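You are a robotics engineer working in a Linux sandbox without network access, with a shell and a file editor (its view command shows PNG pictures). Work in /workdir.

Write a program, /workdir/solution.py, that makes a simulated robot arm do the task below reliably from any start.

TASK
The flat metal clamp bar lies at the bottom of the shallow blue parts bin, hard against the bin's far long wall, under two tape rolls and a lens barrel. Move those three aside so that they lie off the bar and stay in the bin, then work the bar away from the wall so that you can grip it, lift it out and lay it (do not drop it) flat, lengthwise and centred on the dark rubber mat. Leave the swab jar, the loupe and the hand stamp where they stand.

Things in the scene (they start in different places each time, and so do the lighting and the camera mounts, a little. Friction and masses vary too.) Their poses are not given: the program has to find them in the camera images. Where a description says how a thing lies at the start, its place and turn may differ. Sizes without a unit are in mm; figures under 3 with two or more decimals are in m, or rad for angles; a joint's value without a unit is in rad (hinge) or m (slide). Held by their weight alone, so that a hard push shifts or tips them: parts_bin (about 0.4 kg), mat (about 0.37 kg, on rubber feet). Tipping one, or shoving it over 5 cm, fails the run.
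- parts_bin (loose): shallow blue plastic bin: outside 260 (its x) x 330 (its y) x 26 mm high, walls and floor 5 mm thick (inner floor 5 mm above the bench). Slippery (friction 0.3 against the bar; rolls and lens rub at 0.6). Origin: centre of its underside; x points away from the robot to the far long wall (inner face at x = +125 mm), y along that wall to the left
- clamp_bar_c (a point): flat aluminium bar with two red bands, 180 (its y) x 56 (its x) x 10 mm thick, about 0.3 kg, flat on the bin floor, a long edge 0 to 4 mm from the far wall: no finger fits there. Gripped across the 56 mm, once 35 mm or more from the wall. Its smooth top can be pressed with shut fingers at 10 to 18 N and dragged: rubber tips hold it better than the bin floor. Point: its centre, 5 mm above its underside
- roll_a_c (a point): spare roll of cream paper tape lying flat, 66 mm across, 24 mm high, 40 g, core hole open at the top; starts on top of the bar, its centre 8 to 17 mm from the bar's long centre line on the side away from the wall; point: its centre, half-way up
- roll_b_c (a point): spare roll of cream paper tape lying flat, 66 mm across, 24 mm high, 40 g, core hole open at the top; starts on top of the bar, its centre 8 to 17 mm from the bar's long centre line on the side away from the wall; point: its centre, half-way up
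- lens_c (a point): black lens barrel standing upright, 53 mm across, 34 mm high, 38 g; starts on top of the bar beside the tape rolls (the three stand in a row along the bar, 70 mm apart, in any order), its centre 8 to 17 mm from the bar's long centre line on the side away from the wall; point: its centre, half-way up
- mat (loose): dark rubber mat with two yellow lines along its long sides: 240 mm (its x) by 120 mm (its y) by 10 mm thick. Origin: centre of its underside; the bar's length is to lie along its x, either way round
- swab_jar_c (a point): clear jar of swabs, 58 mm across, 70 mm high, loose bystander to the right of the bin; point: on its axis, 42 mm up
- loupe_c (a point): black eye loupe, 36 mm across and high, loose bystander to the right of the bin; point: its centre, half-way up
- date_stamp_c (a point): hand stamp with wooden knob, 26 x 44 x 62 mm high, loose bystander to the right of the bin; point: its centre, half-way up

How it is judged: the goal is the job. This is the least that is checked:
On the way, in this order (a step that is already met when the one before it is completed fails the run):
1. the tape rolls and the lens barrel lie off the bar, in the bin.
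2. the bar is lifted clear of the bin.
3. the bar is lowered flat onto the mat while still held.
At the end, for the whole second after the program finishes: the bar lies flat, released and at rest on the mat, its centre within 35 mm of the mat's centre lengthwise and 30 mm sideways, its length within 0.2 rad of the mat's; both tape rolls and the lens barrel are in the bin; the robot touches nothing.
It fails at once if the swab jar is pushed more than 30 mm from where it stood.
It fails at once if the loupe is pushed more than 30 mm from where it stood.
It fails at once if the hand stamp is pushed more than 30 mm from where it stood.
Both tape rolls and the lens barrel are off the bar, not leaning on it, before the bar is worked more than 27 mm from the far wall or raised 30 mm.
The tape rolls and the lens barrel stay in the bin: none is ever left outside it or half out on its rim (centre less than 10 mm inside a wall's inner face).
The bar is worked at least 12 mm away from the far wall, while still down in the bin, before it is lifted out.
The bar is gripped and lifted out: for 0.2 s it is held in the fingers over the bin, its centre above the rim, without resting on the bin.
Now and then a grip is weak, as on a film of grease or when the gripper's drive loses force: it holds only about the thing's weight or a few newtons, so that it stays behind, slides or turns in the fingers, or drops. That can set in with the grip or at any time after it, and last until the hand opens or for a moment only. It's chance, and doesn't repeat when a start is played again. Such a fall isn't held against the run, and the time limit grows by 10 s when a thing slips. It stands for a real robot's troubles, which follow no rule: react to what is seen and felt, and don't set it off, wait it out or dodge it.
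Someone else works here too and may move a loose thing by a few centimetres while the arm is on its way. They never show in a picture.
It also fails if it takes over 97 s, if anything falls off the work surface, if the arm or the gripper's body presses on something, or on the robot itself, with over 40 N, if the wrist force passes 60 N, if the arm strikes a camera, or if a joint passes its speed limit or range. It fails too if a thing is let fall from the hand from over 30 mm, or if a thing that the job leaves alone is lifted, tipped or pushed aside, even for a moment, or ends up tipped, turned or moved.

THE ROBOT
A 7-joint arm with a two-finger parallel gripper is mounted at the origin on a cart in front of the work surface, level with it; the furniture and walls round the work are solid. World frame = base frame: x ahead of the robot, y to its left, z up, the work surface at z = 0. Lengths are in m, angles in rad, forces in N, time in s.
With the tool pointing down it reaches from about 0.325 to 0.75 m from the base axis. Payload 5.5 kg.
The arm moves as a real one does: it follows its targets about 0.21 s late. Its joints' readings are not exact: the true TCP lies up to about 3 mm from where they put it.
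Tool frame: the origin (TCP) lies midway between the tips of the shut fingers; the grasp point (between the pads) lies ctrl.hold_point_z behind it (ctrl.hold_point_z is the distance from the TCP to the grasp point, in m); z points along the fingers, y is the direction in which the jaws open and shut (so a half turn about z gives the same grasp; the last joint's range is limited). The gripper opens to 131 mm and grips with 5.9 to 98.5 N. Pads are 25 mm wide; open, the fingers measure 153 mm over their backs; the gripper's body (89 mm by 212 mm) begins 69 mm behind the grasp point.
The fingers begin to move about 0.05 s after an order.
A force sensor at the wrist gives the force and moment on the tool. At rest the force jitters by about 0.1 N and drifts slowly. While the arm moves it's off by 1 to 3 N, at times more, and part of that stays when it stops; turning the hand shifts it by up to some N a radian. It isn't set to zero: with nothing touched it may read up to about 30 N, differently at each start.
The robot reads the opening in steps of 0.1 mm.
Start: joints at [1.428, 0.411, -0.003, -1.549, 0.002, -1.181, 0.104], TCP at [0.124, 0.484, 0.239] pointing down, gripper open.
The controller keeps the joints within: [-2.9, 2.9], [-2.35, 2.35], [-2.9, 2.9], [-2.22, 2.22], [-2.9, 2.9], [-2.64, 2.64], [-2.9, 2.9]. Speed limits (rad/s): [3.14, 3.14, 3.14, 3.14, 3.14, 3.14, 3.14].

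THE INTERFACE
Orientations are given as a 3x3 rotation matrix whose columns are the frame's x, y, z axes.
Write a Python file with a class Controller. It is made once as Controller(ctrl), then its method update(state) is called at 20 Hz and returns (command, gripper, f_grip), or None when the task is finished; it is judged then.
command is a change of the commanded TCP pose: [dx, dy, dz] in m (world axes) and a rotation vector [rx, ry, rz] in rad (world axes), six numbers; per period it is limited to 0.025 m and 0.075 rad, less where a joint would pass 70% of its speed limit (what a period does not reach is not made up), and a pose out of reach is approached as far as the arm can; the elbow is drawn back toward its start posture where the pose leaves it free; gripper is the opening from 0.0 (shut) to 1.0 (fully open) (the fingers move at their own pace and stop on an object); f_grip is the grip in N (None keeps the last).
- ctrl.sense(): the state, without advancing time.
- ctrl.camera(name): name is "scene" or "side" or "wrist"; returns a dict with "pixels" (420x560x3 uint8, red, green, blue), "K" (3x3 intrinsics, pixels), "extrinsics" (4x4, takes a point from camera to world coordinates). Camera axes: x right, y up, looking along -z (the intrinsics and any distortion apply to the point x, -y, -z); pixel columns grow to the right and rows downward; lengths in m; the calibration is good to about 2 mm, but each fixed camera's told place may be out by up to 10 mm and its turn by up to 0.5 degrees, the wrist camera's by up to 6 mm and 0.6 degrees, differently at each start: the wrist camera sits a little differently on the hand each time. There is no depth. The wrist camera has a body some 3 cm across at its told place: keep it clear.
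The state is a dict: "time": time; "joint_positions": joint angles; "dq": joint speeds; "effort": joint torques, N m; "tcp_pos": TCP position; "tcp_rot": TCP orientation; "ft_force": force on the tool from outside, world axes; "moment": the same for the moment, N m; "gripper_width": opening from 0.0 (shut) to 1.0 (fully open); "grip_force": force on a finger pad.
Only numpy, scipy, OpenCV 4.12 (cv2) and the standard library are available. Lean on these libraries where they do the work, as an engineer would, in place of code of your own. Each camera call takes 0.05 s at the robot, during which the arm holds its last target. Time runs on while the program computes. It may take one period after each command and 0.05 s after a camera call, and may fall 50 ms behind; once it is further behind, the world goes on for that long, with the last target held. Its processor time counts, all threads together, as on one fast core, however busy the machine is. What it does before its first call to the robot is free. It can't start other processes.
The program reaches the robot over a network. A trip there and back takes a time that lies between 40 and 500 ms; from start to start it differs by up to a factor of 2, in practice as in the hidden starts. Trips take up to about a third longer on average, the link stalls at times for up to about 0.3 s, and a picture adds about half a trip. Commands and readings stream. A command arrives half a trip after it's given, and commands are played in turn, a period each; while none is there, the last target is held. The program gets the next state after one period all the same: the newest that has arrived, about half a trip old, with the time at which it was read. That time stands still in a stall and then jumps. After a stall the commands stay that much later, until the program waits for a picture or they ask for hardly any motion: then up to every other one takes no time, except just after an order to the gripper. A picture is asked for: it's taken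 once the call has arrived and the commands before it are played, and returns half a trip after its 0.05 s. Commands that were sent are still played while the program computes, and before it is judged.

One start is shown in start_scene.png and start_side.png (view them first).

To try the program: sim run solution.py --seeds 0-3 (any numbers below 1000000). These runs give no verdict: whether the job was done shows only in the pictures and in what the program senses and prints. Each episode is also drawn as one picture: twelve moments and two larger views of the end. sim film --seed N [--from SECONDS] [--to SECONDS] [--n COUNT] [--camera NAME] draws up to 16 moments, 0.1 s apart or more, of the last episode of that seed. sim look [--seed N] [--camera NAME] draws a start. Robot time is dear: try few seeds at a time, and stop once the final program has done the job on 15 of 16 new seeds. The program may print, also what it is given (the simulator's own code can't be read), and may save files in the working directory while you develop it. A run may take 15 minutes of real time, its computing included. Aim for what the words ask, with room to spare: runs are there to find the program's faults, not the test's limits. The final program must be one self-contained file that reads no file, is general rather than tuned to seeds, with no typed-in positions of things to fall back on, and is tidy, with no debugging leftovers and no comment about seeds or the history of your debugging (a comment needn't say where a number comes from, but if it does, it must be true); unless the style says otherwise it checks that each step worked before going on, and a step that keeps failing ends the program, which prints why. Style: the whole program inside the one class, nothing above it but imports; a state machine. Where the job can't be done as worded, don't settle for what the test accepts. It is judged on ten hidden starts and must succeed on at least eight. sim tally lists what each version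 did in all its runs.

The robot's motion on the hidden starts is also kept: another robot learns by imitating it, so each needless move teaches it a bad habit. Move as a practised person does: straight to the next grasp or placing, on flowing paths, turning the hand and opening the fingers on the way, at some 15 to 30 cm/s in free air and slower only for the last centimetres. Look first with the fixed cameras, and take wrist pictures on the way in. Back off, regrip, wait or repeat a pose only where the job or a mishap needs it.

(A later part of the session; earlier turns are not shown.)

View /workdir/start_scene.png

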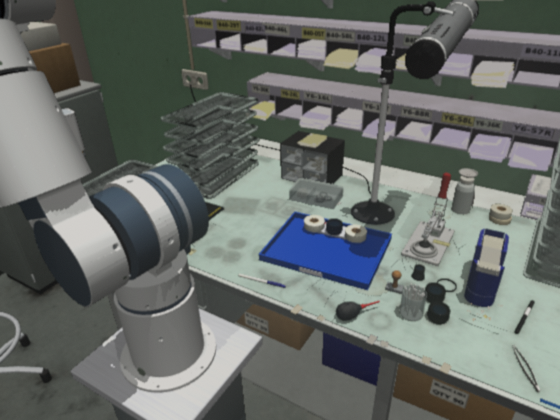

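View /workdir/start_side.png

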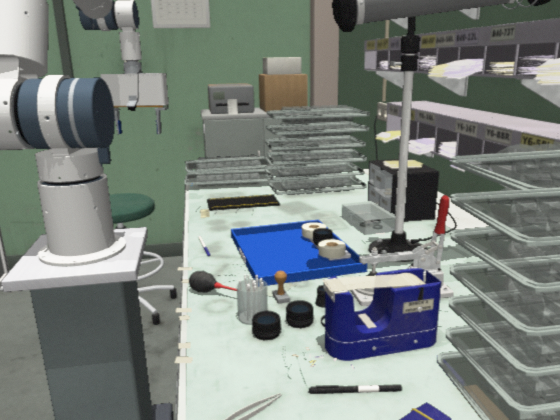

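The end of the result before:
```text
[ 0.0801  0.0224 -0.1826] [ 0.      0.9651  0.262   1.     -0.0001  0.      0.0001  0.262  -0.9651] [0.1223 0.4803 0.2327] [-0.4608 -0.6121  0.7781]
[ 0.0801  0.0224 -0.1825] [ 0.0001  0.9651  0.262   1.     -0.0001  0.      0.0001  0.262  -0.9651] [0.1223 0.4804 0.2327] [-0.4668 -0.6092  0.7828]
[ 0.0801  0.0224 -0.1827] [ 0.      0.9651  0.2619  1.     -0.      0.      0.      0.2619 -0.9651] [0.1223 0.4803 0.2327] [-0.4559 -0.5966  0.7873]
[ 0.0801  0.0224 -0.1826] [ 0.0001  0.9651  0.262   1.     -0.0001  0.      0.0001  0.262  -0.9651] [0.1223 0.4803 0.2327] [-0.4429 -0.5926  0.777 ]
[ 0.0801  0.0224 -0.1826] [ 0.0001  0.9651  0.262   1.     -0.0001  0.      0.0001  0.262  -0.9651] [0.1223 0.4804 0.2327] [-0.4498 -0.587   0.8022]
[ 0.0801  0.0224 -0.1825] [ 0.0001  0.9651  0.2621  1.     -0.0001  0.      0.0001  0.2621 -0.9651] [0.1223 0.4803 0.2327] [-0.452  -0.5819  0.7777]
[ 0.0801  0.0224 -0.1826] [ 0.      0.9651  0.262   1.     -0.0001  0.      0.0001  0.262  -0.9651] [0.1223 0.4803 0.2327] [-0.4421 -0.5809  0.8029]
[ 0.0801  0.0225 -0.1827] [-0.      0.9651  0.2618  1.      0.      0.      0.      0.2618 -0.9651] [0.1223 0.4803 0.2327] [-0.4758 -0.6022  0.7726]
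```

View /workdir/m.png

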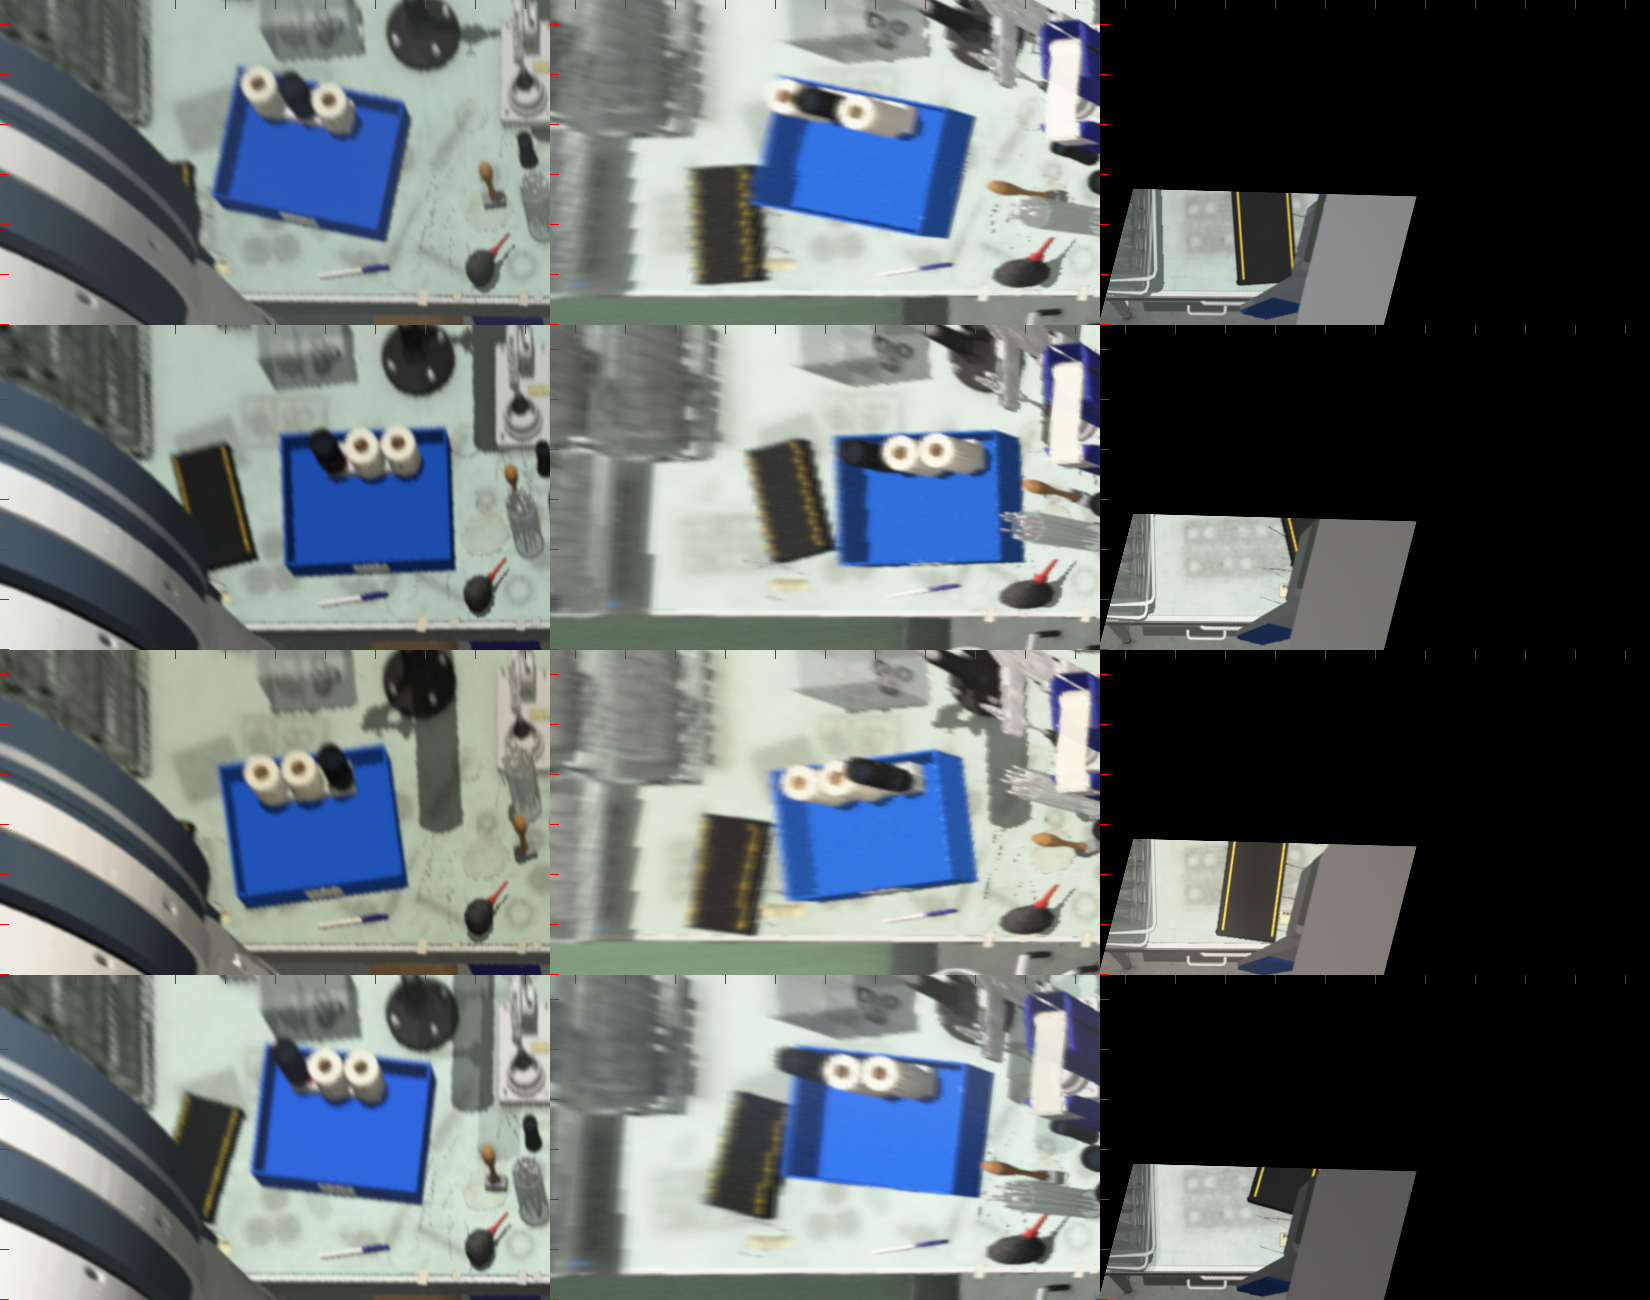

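```bash
cd /workdir; cat > probe2.py <<'E'
import numpy as np, cv2, pickle, time, os
from scipy.spatial.transform import Rotation as Ro
def RR(a): 
    c,s=np.cos(a),np.sin(a); return np.array([[-s,c,0],[c,s,0],[0,0,-1.]])
class Controller:
    def __init__(s, ctrl):
        s.c=ctrl; st=ctrl.sense(); s.p=st['tcp_pos'].copy(); s.R=st['tcp_rot'].copy()
        s.g=1; s.log=[]; s.pics=[]; s.gen=s.run()
    def go(s,p,a,T):
        n=int(T*20); p0=s.p.copy(); rv=Ro.from_matrix(RR(a)@s.R.T).as_rotvec(); l=0
        for i in range(1,n+1):
            u=i/n; u=u**3*(10-15*u+6*u*u); d=(np.array(p)-p0)*(u-l); s.p=s.p+d
            yield np.r_[d,rv*(u-l)]; l=u
        s.R=RR(a)
    def wait(s,T):
        for i in range(int(T*20)): yield np.zeros(6)
    def pic(s,n='wrist'): s.pics.append((n,s.c.camera(n),s.st,s.c.sense()))
    def run(s):
        s.pic('scene');s.pic('side')
        yield from s.go([.45,.25,.22],0,2); s.pic()
        yield from s.go([.55,.03,.2],0,1.5); s.pic()
        yield from s.wait(1); s.pic(); s.pic('scene'); s.pic('side')
        s.g=.68
        yield from s.go([.58,-.02,.12],0,1); s.pic()
        yield from s.wait(1); s.pic()
        yield from s.go([.58,-.08,.075],0,1); yield from s.wait(1); s.pic(); s.pic('side')
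        s.g=0
        yield from s.go([.48,-.08,.06],0,1); yield from s.wait(1); s.pic()
        yield from s.go([.48,-.08,.022],0,.6); yield from s.wait(1)
        f0=s.st['ft_force'].copy()
        for i in range(200):
            if s.st['ft_force'][2]-f0[2]>12: break
            s.p=s.p+[0,0,-.0003]; yield np.array([0,0,-.0003,0,0,0])
        yield from s.wait(1.5); s.pic(); s.pic('side')
        yield from s.go(s.p+[0,0,.1],0,1)
        s.g=.43
        yield from s.go([.46,.24,.1],-1.57,2.5); yield from s.wait(1); s.pic(); s.pic('scene'); s.pic('side')
        pickle.dump((s.log,s.pics),open('d/p2.pkl','wb'))
    def update(s,st):
        s.st=st
        c=next(s.gen,None)
        if c is None: return None
        s.log.append((st,s.p.copy(),s.g))
        return c,s.g,20
E
sim run probe2.py --seeds 2; cat > v3.py <<'E'
import pickle,cv2,numpy as np
np.set_printoptions(precision=4,suppress=True,linewidth=200)
L,P=pickle.load(open('d/p2.pkl','rb'))
for i,(s,p,g) in enumerate(L):
    if i%4==0: print('%.2f'%s['time'],p,((s['tcp_pos']-p)*1e3).round(1),s['ft_force'].round(1),g,round(s['gripper_width'],3),round(s['grip_force'],1),s['tcp_rot'][:2,2], s['joint_positions'][[0,2,6]].round(2))
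im=[p[1]['pixels'][:,:,::-1] for p in P[2:]]
while len(im)%3: im.append(im[0]*0)
cv2.imwrite('m.png',np.vstack([np.hstack(im[i:i+3]) for i in range(0,len(im),3)]))
E
python3 v3.py; ls pics
```

View /workdir/m.png

```text
seed 2: ran (26.56 s)
  peaks (forces smoothed over 0.04 s; joint_speed as a share of its limit): {'wrist_N': 49.38, 'joint_speed': 0.48}; upsets: ['mat was moved 19 mm at 23.0 s']
seed 2 drawn, picture: /workdir/pics/film_9_2.png
1 run
0.00 [0.1223 0.4803 0.2327] [-0.  0.  0.] [ -0.4  -3.4 -13.6] 1 1.0 0.0 [-0.0037 -0.0134] [ 1.43 -0.    0.1 ]
0.46 [0.1276 0.4767 0.2325] [-5.2  3.8  0.3] [ -0.1  -3.5 -13.5] 1 1.0 0.0 [-0.0036 -0.0131] [ 1.43 -0.    0.1 ]
0.66 [0.1482 0.4622 0.2317] [-25.4  18.2   1.4] [ -0.6  -3.  -13.8] 1 1.0 0.0 [-0.0038 -0.0124] [ 1.43 -0.    0.1 ]
0.86 [0.1871 0.4348 0.2302] [-50.2  41.    7.1] [  0.2  -3.1 -13. ] 1 1.0 0.0 [ 0.001 -0.001] [ 1.4  -0.01  0.06]
1.06 [0.2408 0.3971 0.2281] [-75.3  59.    8.6] [ -1.1  -3.4 -12.8] 1 1.0 0.0 [0.0012 0.0006] [ 1.35 -0.03 -0.03]
1.26 [0.3015 0.3544 0.2258] [-91.   71.1   9.5] [ -0.9  -3.9 -13.7] 1 1.0 0.0 [0.0015 0.0027] [ 1.26 -0.05 -0.19]
1.46 [0.3598 0.3134 0.2235] [-92.8  73.1  10.1] [  0.4  -2.7 -15.1] 1 1.0 0.0 [0.0017 0.0055] [ 1.13 -0.07 -0.38]
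1.66 [0.4069 0.2803 0.2217] [-81.6  62.5  11.1] [ -0.5  -3.8 -13.8] 1 1.0 0.0 [0.0025 0.0092] [ 0.98 -0.08 -0.59]
1.86 [0.4367 0.2593 0.2205] [-56.3  45.   10.3] [  0.6  -3.6 -13.7] 1 1.0 0.0 [0.0062 0.0123] [ 0.84 -0.08 -0.76]
2.06 [0.4488 0.2509 0.22  ] [-27.9  22.    9.2] [  0.8  -4.  -14. ] 1 1.0 0.0 [0.0065 0.012 ] [ 0.73 -0.07 -0.89]
2.26 [0.45   0.2499 0.22  ] [-7.5  7.2  7.9] [  0.3  -3.9 -13. ] 1 1.0 0.0 [0.0041 0.0147] [ 0.66 -0.06 -0.96]
2.62 [0.4535 0.2422 0.2193] [-2.7 12.4  6.8] [  0.   -3.1 -13.3] 1 1.0 0.0 [0.0006 0.0146] [ 0.64 -0.05 -0.99]
2.83 [0.4663 0.2141 0.2167] [-13.5  37.9   9.1] [ -0.7  -2.6 -13.6] 1 1.0 0.0 [0.0005 0.0146] [ 0.63 -0.04 -0.99]
3.02 [0.4876 0.1672 0.2125] [-26.2  69.2  13.1] [  0.1  -2.6 -13.2] 1 1.0 0.0 [0.0018 0.0152] [ 0.59 -0.04 -1.03]
3.23 [0.5124 0.1128 0.2075] [-34.5  88.8  14.3] [  0.3  -2.7 -13.1] 1 1.0 0.0 [0.0016 0.0139] [ 0.52 -0.04 -1.11]
3.42 [0.5337 0.0659 0.2033] [-35.6  85.2  12. ] [ -0.4  -3.1 -13.2] 1 1.0 0.0 [-0.0042  0.01  ] [ 0.42 -0.04 -1.21]
3.62 [0.5465 0.0378 0.2007] [-23.6  60.   10.3] [  0.1  -4.2 -13.4] 1 1.0 0.0 [0.0001 0.0101] [ 0.3  -0.04 -1.32]
3.83 [0.55   0.0301 0.2   ] [-10.4  27.8   7. ] [  0.3  -3.2 -13.2] 1 1.0 0.0 [-0.0011  0.0126] [ 0.22 -0.04 -1.39]
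4.18 [0.55 0.03 0.2 ] [0.8 5.9 5.7] [ -0.3  -3.1 -12.9] 1 1.0 0.0 [0.0001 0.014 ] [ 0.16 -0.02 -1.43]
4.38 [0.55 0.03 0.2 ] [1.6 5.  5.8] [  0.3  -3.  -12.9] 1 1.0 0.0 [0.0002 0.0139] [ 0.16 -0.02 -1.44]
4.58 [0.55 0.03 0.2 ] [2.2 4.5 5.5] [  0.4  -2.5 -12.7] 1 1.0 0.0 [0.0002 0.0139] [ 0.15 -0.01 -1.44]
4.78 [0.55 0.03 0.2 ] [2.9 4.3 5.2] [  0.5  -2.9 -13. ] 1 1.0 0.0 [0.0001 0.0138] [ 0.15 -0.01 -1.43]
4.98 [0.55 0.03 0.2 ] [1.5 4.  4.2] [  0.1  -3.1 -13.7] 1 1.0 0.0 [-0.0031  0.0135] [ 0.15 -0.   -1.43]
5.64 [0.5508 0.0287 0.1979] [0.8 5.3 7.9] [ -0.   -2.9 -13. ] 0.68 1.0 0.0 [-0.0002  0.0138] [ 0.14  0.01 -1.43]
5.84 [0.5571 0.0182 0.1812] [-5.  15.5 24.3] [ -0.2  -2.9 -12.8] 0.68 0.749 0.0 [0.0009 0.014 ] [ 0.14  0.01 -1.43]
6.04 [0.5678 0.0003 0.1525] [-10.7  28.5  48.8] [ -0.2  -2.1 -11.6] 0.68 0.681 0.0 [0.0095 0.0148] [ 0.13  0.01 -1.43]
6.24 [ 0.5769 -0.0148  0.1283] [-13.   29.6  47.6] [ -0.2  -3.3 -13.4] 0.68 0.68 0.0 [0.0021 0.014 ] [ 0.1   0.02 -1.46]
6.44 [ 0.58   -0.0199  0.1201] [-7.4 17.5 27.5] [  0.4  -3.  -13.4] 0.68 0.68 0.0 [-0.0023  0.0135] [ 0.06  0.03 -1.48]
6.79 [ 0.58 -0.02  0.12] [-0.2  5.   6.7] [  0.6  -3.  -13.5] 0.68 0.68 0.0 [-0.0024  0.0137] [ 0.03  0.04 -1.5 ]
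7.00 [ 0.58 -0.02  0.12] [1.5 4.5 6.3] [  0.1  -2.9 -13.1] 0.68 0.68 0.0 [0.0002 0.0138] [ 0.03  0.04 -1.5 ]
7.20 [ 0.58 -0.02  0.12] [2.  4.2 6.1] [ -0.2  -3.  -13. ] 0.68 0.68 0.0 [0.0009 0.0139] [ 0.03  0.04 -1.5 ]
7.40 [ 0.58 -0.02  0.12] [2.5 4.1 5.9] [ -0.3  -2.8 -13.1] 0.68 0.68 0.0 [0.0013 0.0139] [ 0.03  0.04 -1.5 ]
7.60 [ 0.58 -0.02  0.12] [3.  4.1 5.8] [ -0.2  -2.8 -13. ] 0.68 0.68 0.0 [0.0016 0.014 ] [ 0.03  0.05 -1.5 ]
7.97 [ 0.58   -0.0216  0.1188] [1.4 5.6 5.6] [  0.   -3.1 -13.2] 0.68 0.68 0.0 [-0.0019  0.0138] [ 0.02  0.05 -1.5 ]
8.17 [ 0.58   -0.0341  0.1094] [ 1.4 17.8 14.7] [  0.1  -3.  -13.1] 0.68 0.68 0.0 [-0.0017  0.0139] [ 0.02  0.05 -1.5 ]
8.37 [ 0.58   -0.0556  0.0933] [ 2.8 33.3 29.4] [ -0.2  -2.5 -13. ] 0.68 0.68 0.0 [0.0042 0.0141] [ 0.01  0.05 -1.51]
8.57 [ 0.58   -0.0738  0.0797] [ 3.  34.4 31.3] [  0.3  -3.1 -13.5] 0.68 0.68 0.0 [0.0048 0.0137] [-0.02  0.05 -1.53]
8.77 [ 0.58   -0.0799  0.0751] [ 1.7 20.2 18.6] [  0.   -3.4 -13.9] 0.68 0.68 0.0 [0.0001 0.0136] [-0.05  0.05 -1.57]
8.97 [ 0.58  -0.08   0.075] [1.5 7.7 8.8] [ -0.   -3.3 -13.8] 0.68 0.68 0.0 [-0.0005  0.0137] [-0.08  0.06 -1.59]
9.17 [ 0.58  -0.08   0.075] [2.  5.1 6.6] [  0.   -3.3 -13.3] 0.68 0.68 0.0 [0.0006 0.014 ] [-0.08  0.06 -1.59]
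9.37 [ 0.58  -0.08   0.075] [2.  4.5 6.1] [ -0.   -3.  -13.3] 0.68 0.68 0.0 [0.0007 0.0139] [-0.08  0.06 -1.59]
9.57 [ 0.58  -0.08   0.075] [1.8 4.2 5.9] [ -0.   -3.2 -13.1] 0.68 0.68 0.0 [0.0004 0.0139] [-0.08  0.06 -1.59]
9.77 [ 0.58  -0.08   0.075] [1.7 4.1 5.7] [  0.   -3.1 -13.1] 0.68 0.68 0.0 [0.0001 0.0139] [-0.09  0.06 -1.59]
10.31 [ 0.5773 -0.08    0.0746] [4.2 4.  5.7] [  0.   -3.1 -13.3] 0 0.68 0.0 [-0.0005  0.0139] [-0.09  0.06 -1.59]
10.51 [ 0.5565 -0.08    0.0715] [24.4  4.1  8.2] [  0.3  -3.1 -12.9] 0 0.427 0.0 [-0.0009  0.0139] [-0.09  0.06 -1.59]
10.71 [ 0.5207 -0.08    0.0661] [49.6  4.8  9.6] [  1.7  -1.9 -13.4] 0 0.072 0.0 [-0.0037  0.0151] [-0.09  0.06 -1.6 ]
10.91 [ 0.4904 -0.08    0.0616] [53.5  3.7 11.6] [  0.4  -3.3 -12.7] 0 0.003 0.0 [-0.0018  0.0144] [-0.08  0.04 -1.61]
11.11 [ 0.4801 -0.08    0.06  ] [30.9  3.8  8.9] [ -1.3  -2.7 -12.8] 0 0.003 0.0 [-0.0018  0.0142] [-0.06  0.01 -1.64]
11.31 [ 0.48 -0.08  0.06] [9.4 3.8 6.3] [ -0.7  -3.3 -13.2] 0 0.003 0.0 [-0.0013  0.0142] [-0.05 -0.01 -1.65]
11.51 [ 0.48 -0.08  0.06] [3.6 3.8 5.8] [  0.   -3.2 -13.3] 0 0.003 0.0 [0.0002 0.0139] [-0.05 -0.02 -1.66]
11.71 [ 0.48 -0.08  0.06] [2.3 4.  5.7] [  0.2  -3.2 -13.3] 0 0.003 0.0 [0.0002 0.0139] [-0.05 -0.02 -1.66]
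11.91 [ 0.48 -0.08  0.06] [1.9 4.  5.8] [  0.3  -3.  -13.2] 0 0.003 0.0 [0.0003 0.0139] [-0.04 -0.02 -1.66]
12.11 [ 0.48 -0.08  0.06] [1.7 4.  5.9] [  0.4  -3.1 -13.3] 0 0.003 0.0 [0.0004 0.0138] [-0.04 -0.02 -1.66]
12.47 [ 0.48   -0.08    0.0561] [1.4 4.  9.9] [  0.4  -3.3 -13.2] 0 0.003 0.0 [0.0005 0.0138] [-0.04 -0.03 -1.66]
12.67 [ 0.48   -0.08    0.0352] [ 1.8  4.  30.8] [ -0.2  -3.3 -13.2] 0 0.003 0.0 [0.0019 0.0139] [-0.04 -0.03 -1.67]
12.87 [ 0.48   -0.08    0.0222] [ 4.9  3.7 33.1] [  0.1  -2.2 -12.4] 0 0.003 0.0 [0.0075 0.0132] [-0.04 -0.03 -1.67]
13.07 [ 0.48  -0.08   0.022] [ 1.5  3.9 13.1] [  0.2  -2.9 -14.1] 0 0.003 0.0 [-0.0009  0.0134] [-0.04 -0.03 -1.67]
13.27 [ 0.48  -0.08   0.022] [1.9 3.9 7.2] [ -0.   -2.7 -13.2] 0 0.003 0.0 [0.0002 0.0135] [-0.04 -0.03 -1.67]
13.47 [ 0.48  -0.08   0.022] [2.2 4.2 6.3] [ -0.1  -3.1 -13.1] 0 0.003 0.0 [0.001  0.0142] [-0.04 -0.03 -1.67]
13.67 [ 0.48  -0.08   0.022] [1.9 4.4 5.7] [  0.3  -2.9 -13.3] 0 0.003 0.0 [0.0004 0.0148] [-0.04 -0.03 -1.67]
13.87 [ 0.48  -0.08   0.022] [1.4 4.  5.7] [  0.3  -3.1 -13.5] 0 0.003 0.0 [-0.0002  0.0141] [-0.04 -0.03 -1.67]
14.07 [ 0.48   -0.08    0.0211] [1.1 4.1 6.4] [  0.3  -3.1 -13.4] 0 0.003 0.0 [-0.0006  0.014 ] [-0.04 -0.03 -1.68]
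14.27 [ 0.48   -0.08    0.0199] [0.6 4.1 7.2] [  0.2  -2.8 -13.5] 0 0.003 0.0 [-0.0015  0.014 ] [-0.04 -0.03 -1.68]
14.47 [ 0.48   -0.08    0.0187] [0.7 4.1 7.4] [  0.1  -2.9 -13.3] 0 0.003 0.0 [-0.0015  0.014 ] [-0.04 -0.03 -1.68]
14.67 [ 0.48   -0.08    0.0175] [0.7 4.1 7.4] [  0.4  -2.6 -13. ] 0 0.003 0.0 [-0.0013  0.014 ] [-0.04 -0.03 -1.68]
14.87 [ 0.48   -0.08    0.0163] [1.6 4.  7.7] [  0.1  -3.  -13.3] 0 0.003 0.0 [-0.0001  0.0139] [-0.04 -0.03 -1.68]
15.07 [ 0.48   -0.08    0.0151] [1.7 4.  7.7] [ -0.2  -2.7 -13.1] 0 0.003 0.0 [0.0001 0.0139] [-0.04 -0.03 -1.68]
15.27 [ 0.48   -0.08    0.0139] [1.8 4.  7.7] [ -0.2  -3.  -13.2] 0 0.003 0.0 [0.0002 0.0139] [-0.04 -0.03 -1.68]
15.47 [ 0.48   -0.08    0.0127] [1.8 4.  7.7] [  0.1  -2.9 -12.8] 0 0.003 0.0 [0.0004 0.0139] [-0.04 -0.03 -1.68]
15.67 [ 0.48   -0.08    0.0115] [1.9 4.  7.8] [  0.2  -2.6 -13. ] 0 0.003 0.0 [0.0005 0.0138] [-0.04 -0.04 -1.68]
15.87 [ 0.48   -0.08    0.0103] [2.  4.  7.8] [ -0.2  -2.5 -13. ] 0 0.003 0.0 [0.0006 0.0138] [-0.04 -0.04 -1.68]
16.07 [ 0.48   -0.08    0.0091] [2.1 4.  7.8] [ -0.1  -2.8 -12.9] 0 0.003 0.0 [0.0007 0.0138] [-0.03 -0.04 -1.68]
16.27 [ 0.48   -0.08    0.0079] [2.2 4.  7.8] [  0.3  -3.1 -13.1] 0 0.003 0.0 [0.0009 0.0138] [-0.03 -0.04 -1.68]
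16.47 [ 0.48   -0.08    0.0067] [2.2 4.  7.9] [  0.2  -3.1 -13.3] 0 0.003 0.0 [0.001  0.0138] [-0.03 -0.04 -1.69]
16.67 [ 0.48   -0.08    0.0055] [2.3 4.  7.9] [  0.1  -2.9 -13.4] 0 0.003 0.0 [0.0011 0.0138] [-0.03 -0.04 -1.69]
16.79 [ 0.48   -0.08    0.0043] [2.4 4.  8.4] [  0.1  -3.3 -13.4] 0 0.003 0.0 [0.0012 0.0138] [-0.03 -0.04 -1.69]
17.07 [ 0.48   -0.08    0.0031] [2.5 4.  8.3] [  0.1  -3.  -13.5] 0 0.003 0.0 [0.0013 0.0138] [-0.03 -0.04 -1.69]
17.27 [ 0.48   -0.08    0.0019] [2.6 3.9 8.8] [  0.1  -3.1 -13.4] 0 0.003 0.0 [0.0015 0.0138] [-0.03 -0.04 -1.69]
17.47 [ 0.48   -0.08    0.0007] [2.2 4.  8.7] [ -0.1  -3.1 -13.8] 0 0.003 0.0 [0.0009 0.0138] [-0.03 -0.04 -1.69]
17.67 [ 0.48   -0.08   -0.0005] [1.9 4.  8.6] [  0.1  -3.1 -13.5] 0 0.003 0.0 [0.0005 0.0138] [-0.03 -0.04 -1.69]
17.87 [ 0.48   -0.08   -0.0017] [1.8 4.  8.6] [  0.1  -3.  -13.2] 0 0.003 0.0 [0.0004 0.0139] [-0.03 -0.04 -1.69]
18.07 [ 0.48   -0.08   -0.0029] [1.8 4.  8.6] [  0.2  -3.1 -13. ] 0 0.003 0.0 [0.0003 0.0139] [-0.03 -0.04 -1.69]
18.27 [ 0.48   -0.08   -0.0041] [1.8 4.  8.8] [-0.9 -1.7 -6.7] 0 0.003 3.1 [0.0003 0.0138] [-0.03 -0.04 -1.69]
18.47 [ 0.48   -0.08   -0.0041] [1.8 4.  8.7] [-4.3  1.3 12.4] 0 0.003 12.5 [0.0002 0.0137] [-0.03 -0.04 -1.69]
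18.67 [ 0.48   -0.08   -0.0041] [1.8 4.  8.6] [-7.1  4.  28.7] 0 0.003 20.8 [0.0001 0.0135] [-0.03 -0.04 -1.69]
18.87 [ 0.48   -0.08   -0.0041] [1.8 4.  8.6] [-7.7  4.7 33.3] 0 0.003 23.1 [0.0002 0.0135] [-0.03 -0.04 -1.69]
18.97 [ 0.48   -0.08   -0.0041] [1.8 4.  8.6] [-7.7  4.8 33.8] 0 0.003 23.4 [0.0003 0.0134] [-0.03 -0.04 -1.69]
19.26 [ 0.48   -0.08   -0.0041] [1.8 4.  8.6] [-7.6  4.7 34.3] 0 0.003 23.6 [0.0004 0.0134] [-0.03 -0.04 -1.69]
19.47 [ 0.48   -0.08   -0.0041] [1.8 4.  8.6] [-7.3  4.8 34.6] 0 0.003 23.7 [0.0005 0.0134] [-0.03 -0.04 -1.69]
19.67 [ 0.48   -0.08   -0.0041] [1.8 4.  8.6] [-7.2  4.7 34.8] 0 0.003 23.8 [0.0006 0.0134] [-0.03 -0.04 -1.69]
20.20 [ 0.48   -0.08   -0.0032] [1.8 4.  7.7] [-6.9  4.8 35. ] 0 0.003 24.0 [0.0007 0.0134] [-0.03 -0.04 -1.69]
20.40 [ 0.48   -0.08    0.0122] [ 1.8  4.  -7.7] [-6.8  4.9 34.7] 0 0.003 23.8 [0.0007 0.0133] [-0.03 -0.04 -1.69]
20.60 [ 0.48   -0.08    0.0459] [ -0.    4.2 -41. ] [  1.8  -2.2 -13.9] 0 0.003 0.0 [-0.0033  0.0139] [-0.03 -0.04 -1.69]
20.80 [ 0.48   -0.08    0.0796] [ -2.2   4.8 -51.6] [  0.3  -2.9 -13.2] 0 0.003 0.0 [-0.008  0.016] [-0.03 -0.05 -1.69]
21.00 [ 0.48  -0.08   0.095] [ -0.7   5.3 -32.8] [  0.4  -2.9 -12.5] 0 0.003 0.0 [-0.004   0.0173] [-0.02 -0.05 -1.69]
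21.20 [ 0.48   -0.0798  0.0959] [ 0.1  4.8 -7.2] [ -0.8  -2.9 -12.6] 0.43 0.003 0.0 [-0.002   0.0165] [-0.02 -0.05 -1.68]
21.40 [ 0.4797 -0.0754  0.096 ] [ 1.2 -0.3  2.8] [  0.1  -3.1 -13.5] 0.43 0.155 0.0 [-0.0008  0.0147] [-0.02 -0.05 -1.68]
21.60 [ 0.4788 -0.0615  0.0961] [  2.3 -12.6   4.5] [ -0.1  -3.2 -13.2] 0.43 0.418 0.0 [-0.0009  0.0142] [-0.02 -0.06 -1.66]
21.80 [ 0.4772 -0.036   0.0965] [  4.2 -31.4   5.7] [  0.3  -3.9 -13.5] 0.43 0.429 0.0 [0.0003 0.0103] [ 0.01 -0.07 -1.61]
22.00 [0.475  0.0003 0.0969] [  6.5 -48.9   6.6] [  0.7  -4.4 -13.4] 0.43 0.43 0.0 [0.0025 0.0107] [ 0.06 -0.09 -1.5 ]
22.20 [0.4722 0.0443 0.0975] [  9.1 -62.9   8.5] [ -0.2  -4.2 -12.6] 0.43 0.43 0.0 [0.0093 0.0111] [ 0.15 -0.12 -1.31]
22.39 [0.4693 0.092  0.0981] [  7.2 -73.1   8.4] [ -0.5  -5.2 -13. ] 0.43 0.43 0.0 [0.0091 0.011 ] [ 0.25 -0.16 -1.08]
22.60 [0.4663 0.1384 0.0987] [  9.2 -72.    8.4] [ -0.2  -5.8 -13.4] 0.43 0.43 0.0 [0.0161 0.0104] [ 0.39 -0.21 -0.78]
22.80 [0.4638 0.179  0.0992] [  8.5 -65.2   8.4] [ -1.9  -5.  -13.1] 0.43 0.43 0.0 [0.0173 0.009 ] [ 0.51 -0.25 -0.48]
23.00 [0.4619 0.2102 0.0996] [  7.3 -51.9   8.4] [ -2.6  -5.1 -13.1] 0.43 0.43 0.0 [0.0183 0.0071] [ 0.62 -0.29 -0.19]
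23.20 [0.4606 0.2298 0.0999] [  5.8 -34.5   8.5] [ -1.7  -4.4 -13.1] 0.43 0.43 0.0 [0.0187 0.005 ] [ 0.7  -0.31  0.05]
23.40 [0.4601 0.2386 0.1   ] [  4.2 -16.3   8.6] [ -2.3  -3.8 -13. ] 0.43 0.43 0.0 [0.0187 0.0033] [ 0.75 -0.31  0.23]
23.60 [0.46 0.24 0.1 ] [ 3.4 -3.6  9.3] [ -2.3  -4.3 -13.1] 0.43 0.43 0.0 [0.0195 0.0038] [ 0.77 -0.31  0.34]
23.80 [0.46 0.24 0.1 ] [2.7 1.9 8.3] [ -2.6  -5.4 -12.7] 0.43 0.43 0.0 [0.0181 0.0009] [ 0.77 -0.3   0.39]
24.00 [0.46 0.24 0.1 ] [1.9 5.3 5.6] [ -2.1  -4.4 -13. ] 0.43 0.43 0.0 [ 0.0135 -0.0015] [ 0.77 -0.28  0.41]
24.20 [0.46 0.24 0.1 ] [1.5 3.8 5. ] [ -2.4  -4.8 -12.9] 0.43 0.43 0.0 [ 0.0122 -0.0021] [ 0.76 -0.26  0.43]
24.40 [0.46 0.24 0.1 ] [1.8 3.9 5.7] [ -2.5  -4.9 -13.1] 0.43 0.43 0.0 [ 0.0135 -0.0007] [ 0.75 -0.24  0.44]
24.60 [0.46 0.24 0.1 ] [1.8 3.9 5.8] [ -2.5  -4.9 -13. ] 0.43 0.43 0.0 [ 0.0137 -0.0004] [ 0.74 -0.23  0.45]
film_9_2.png
```

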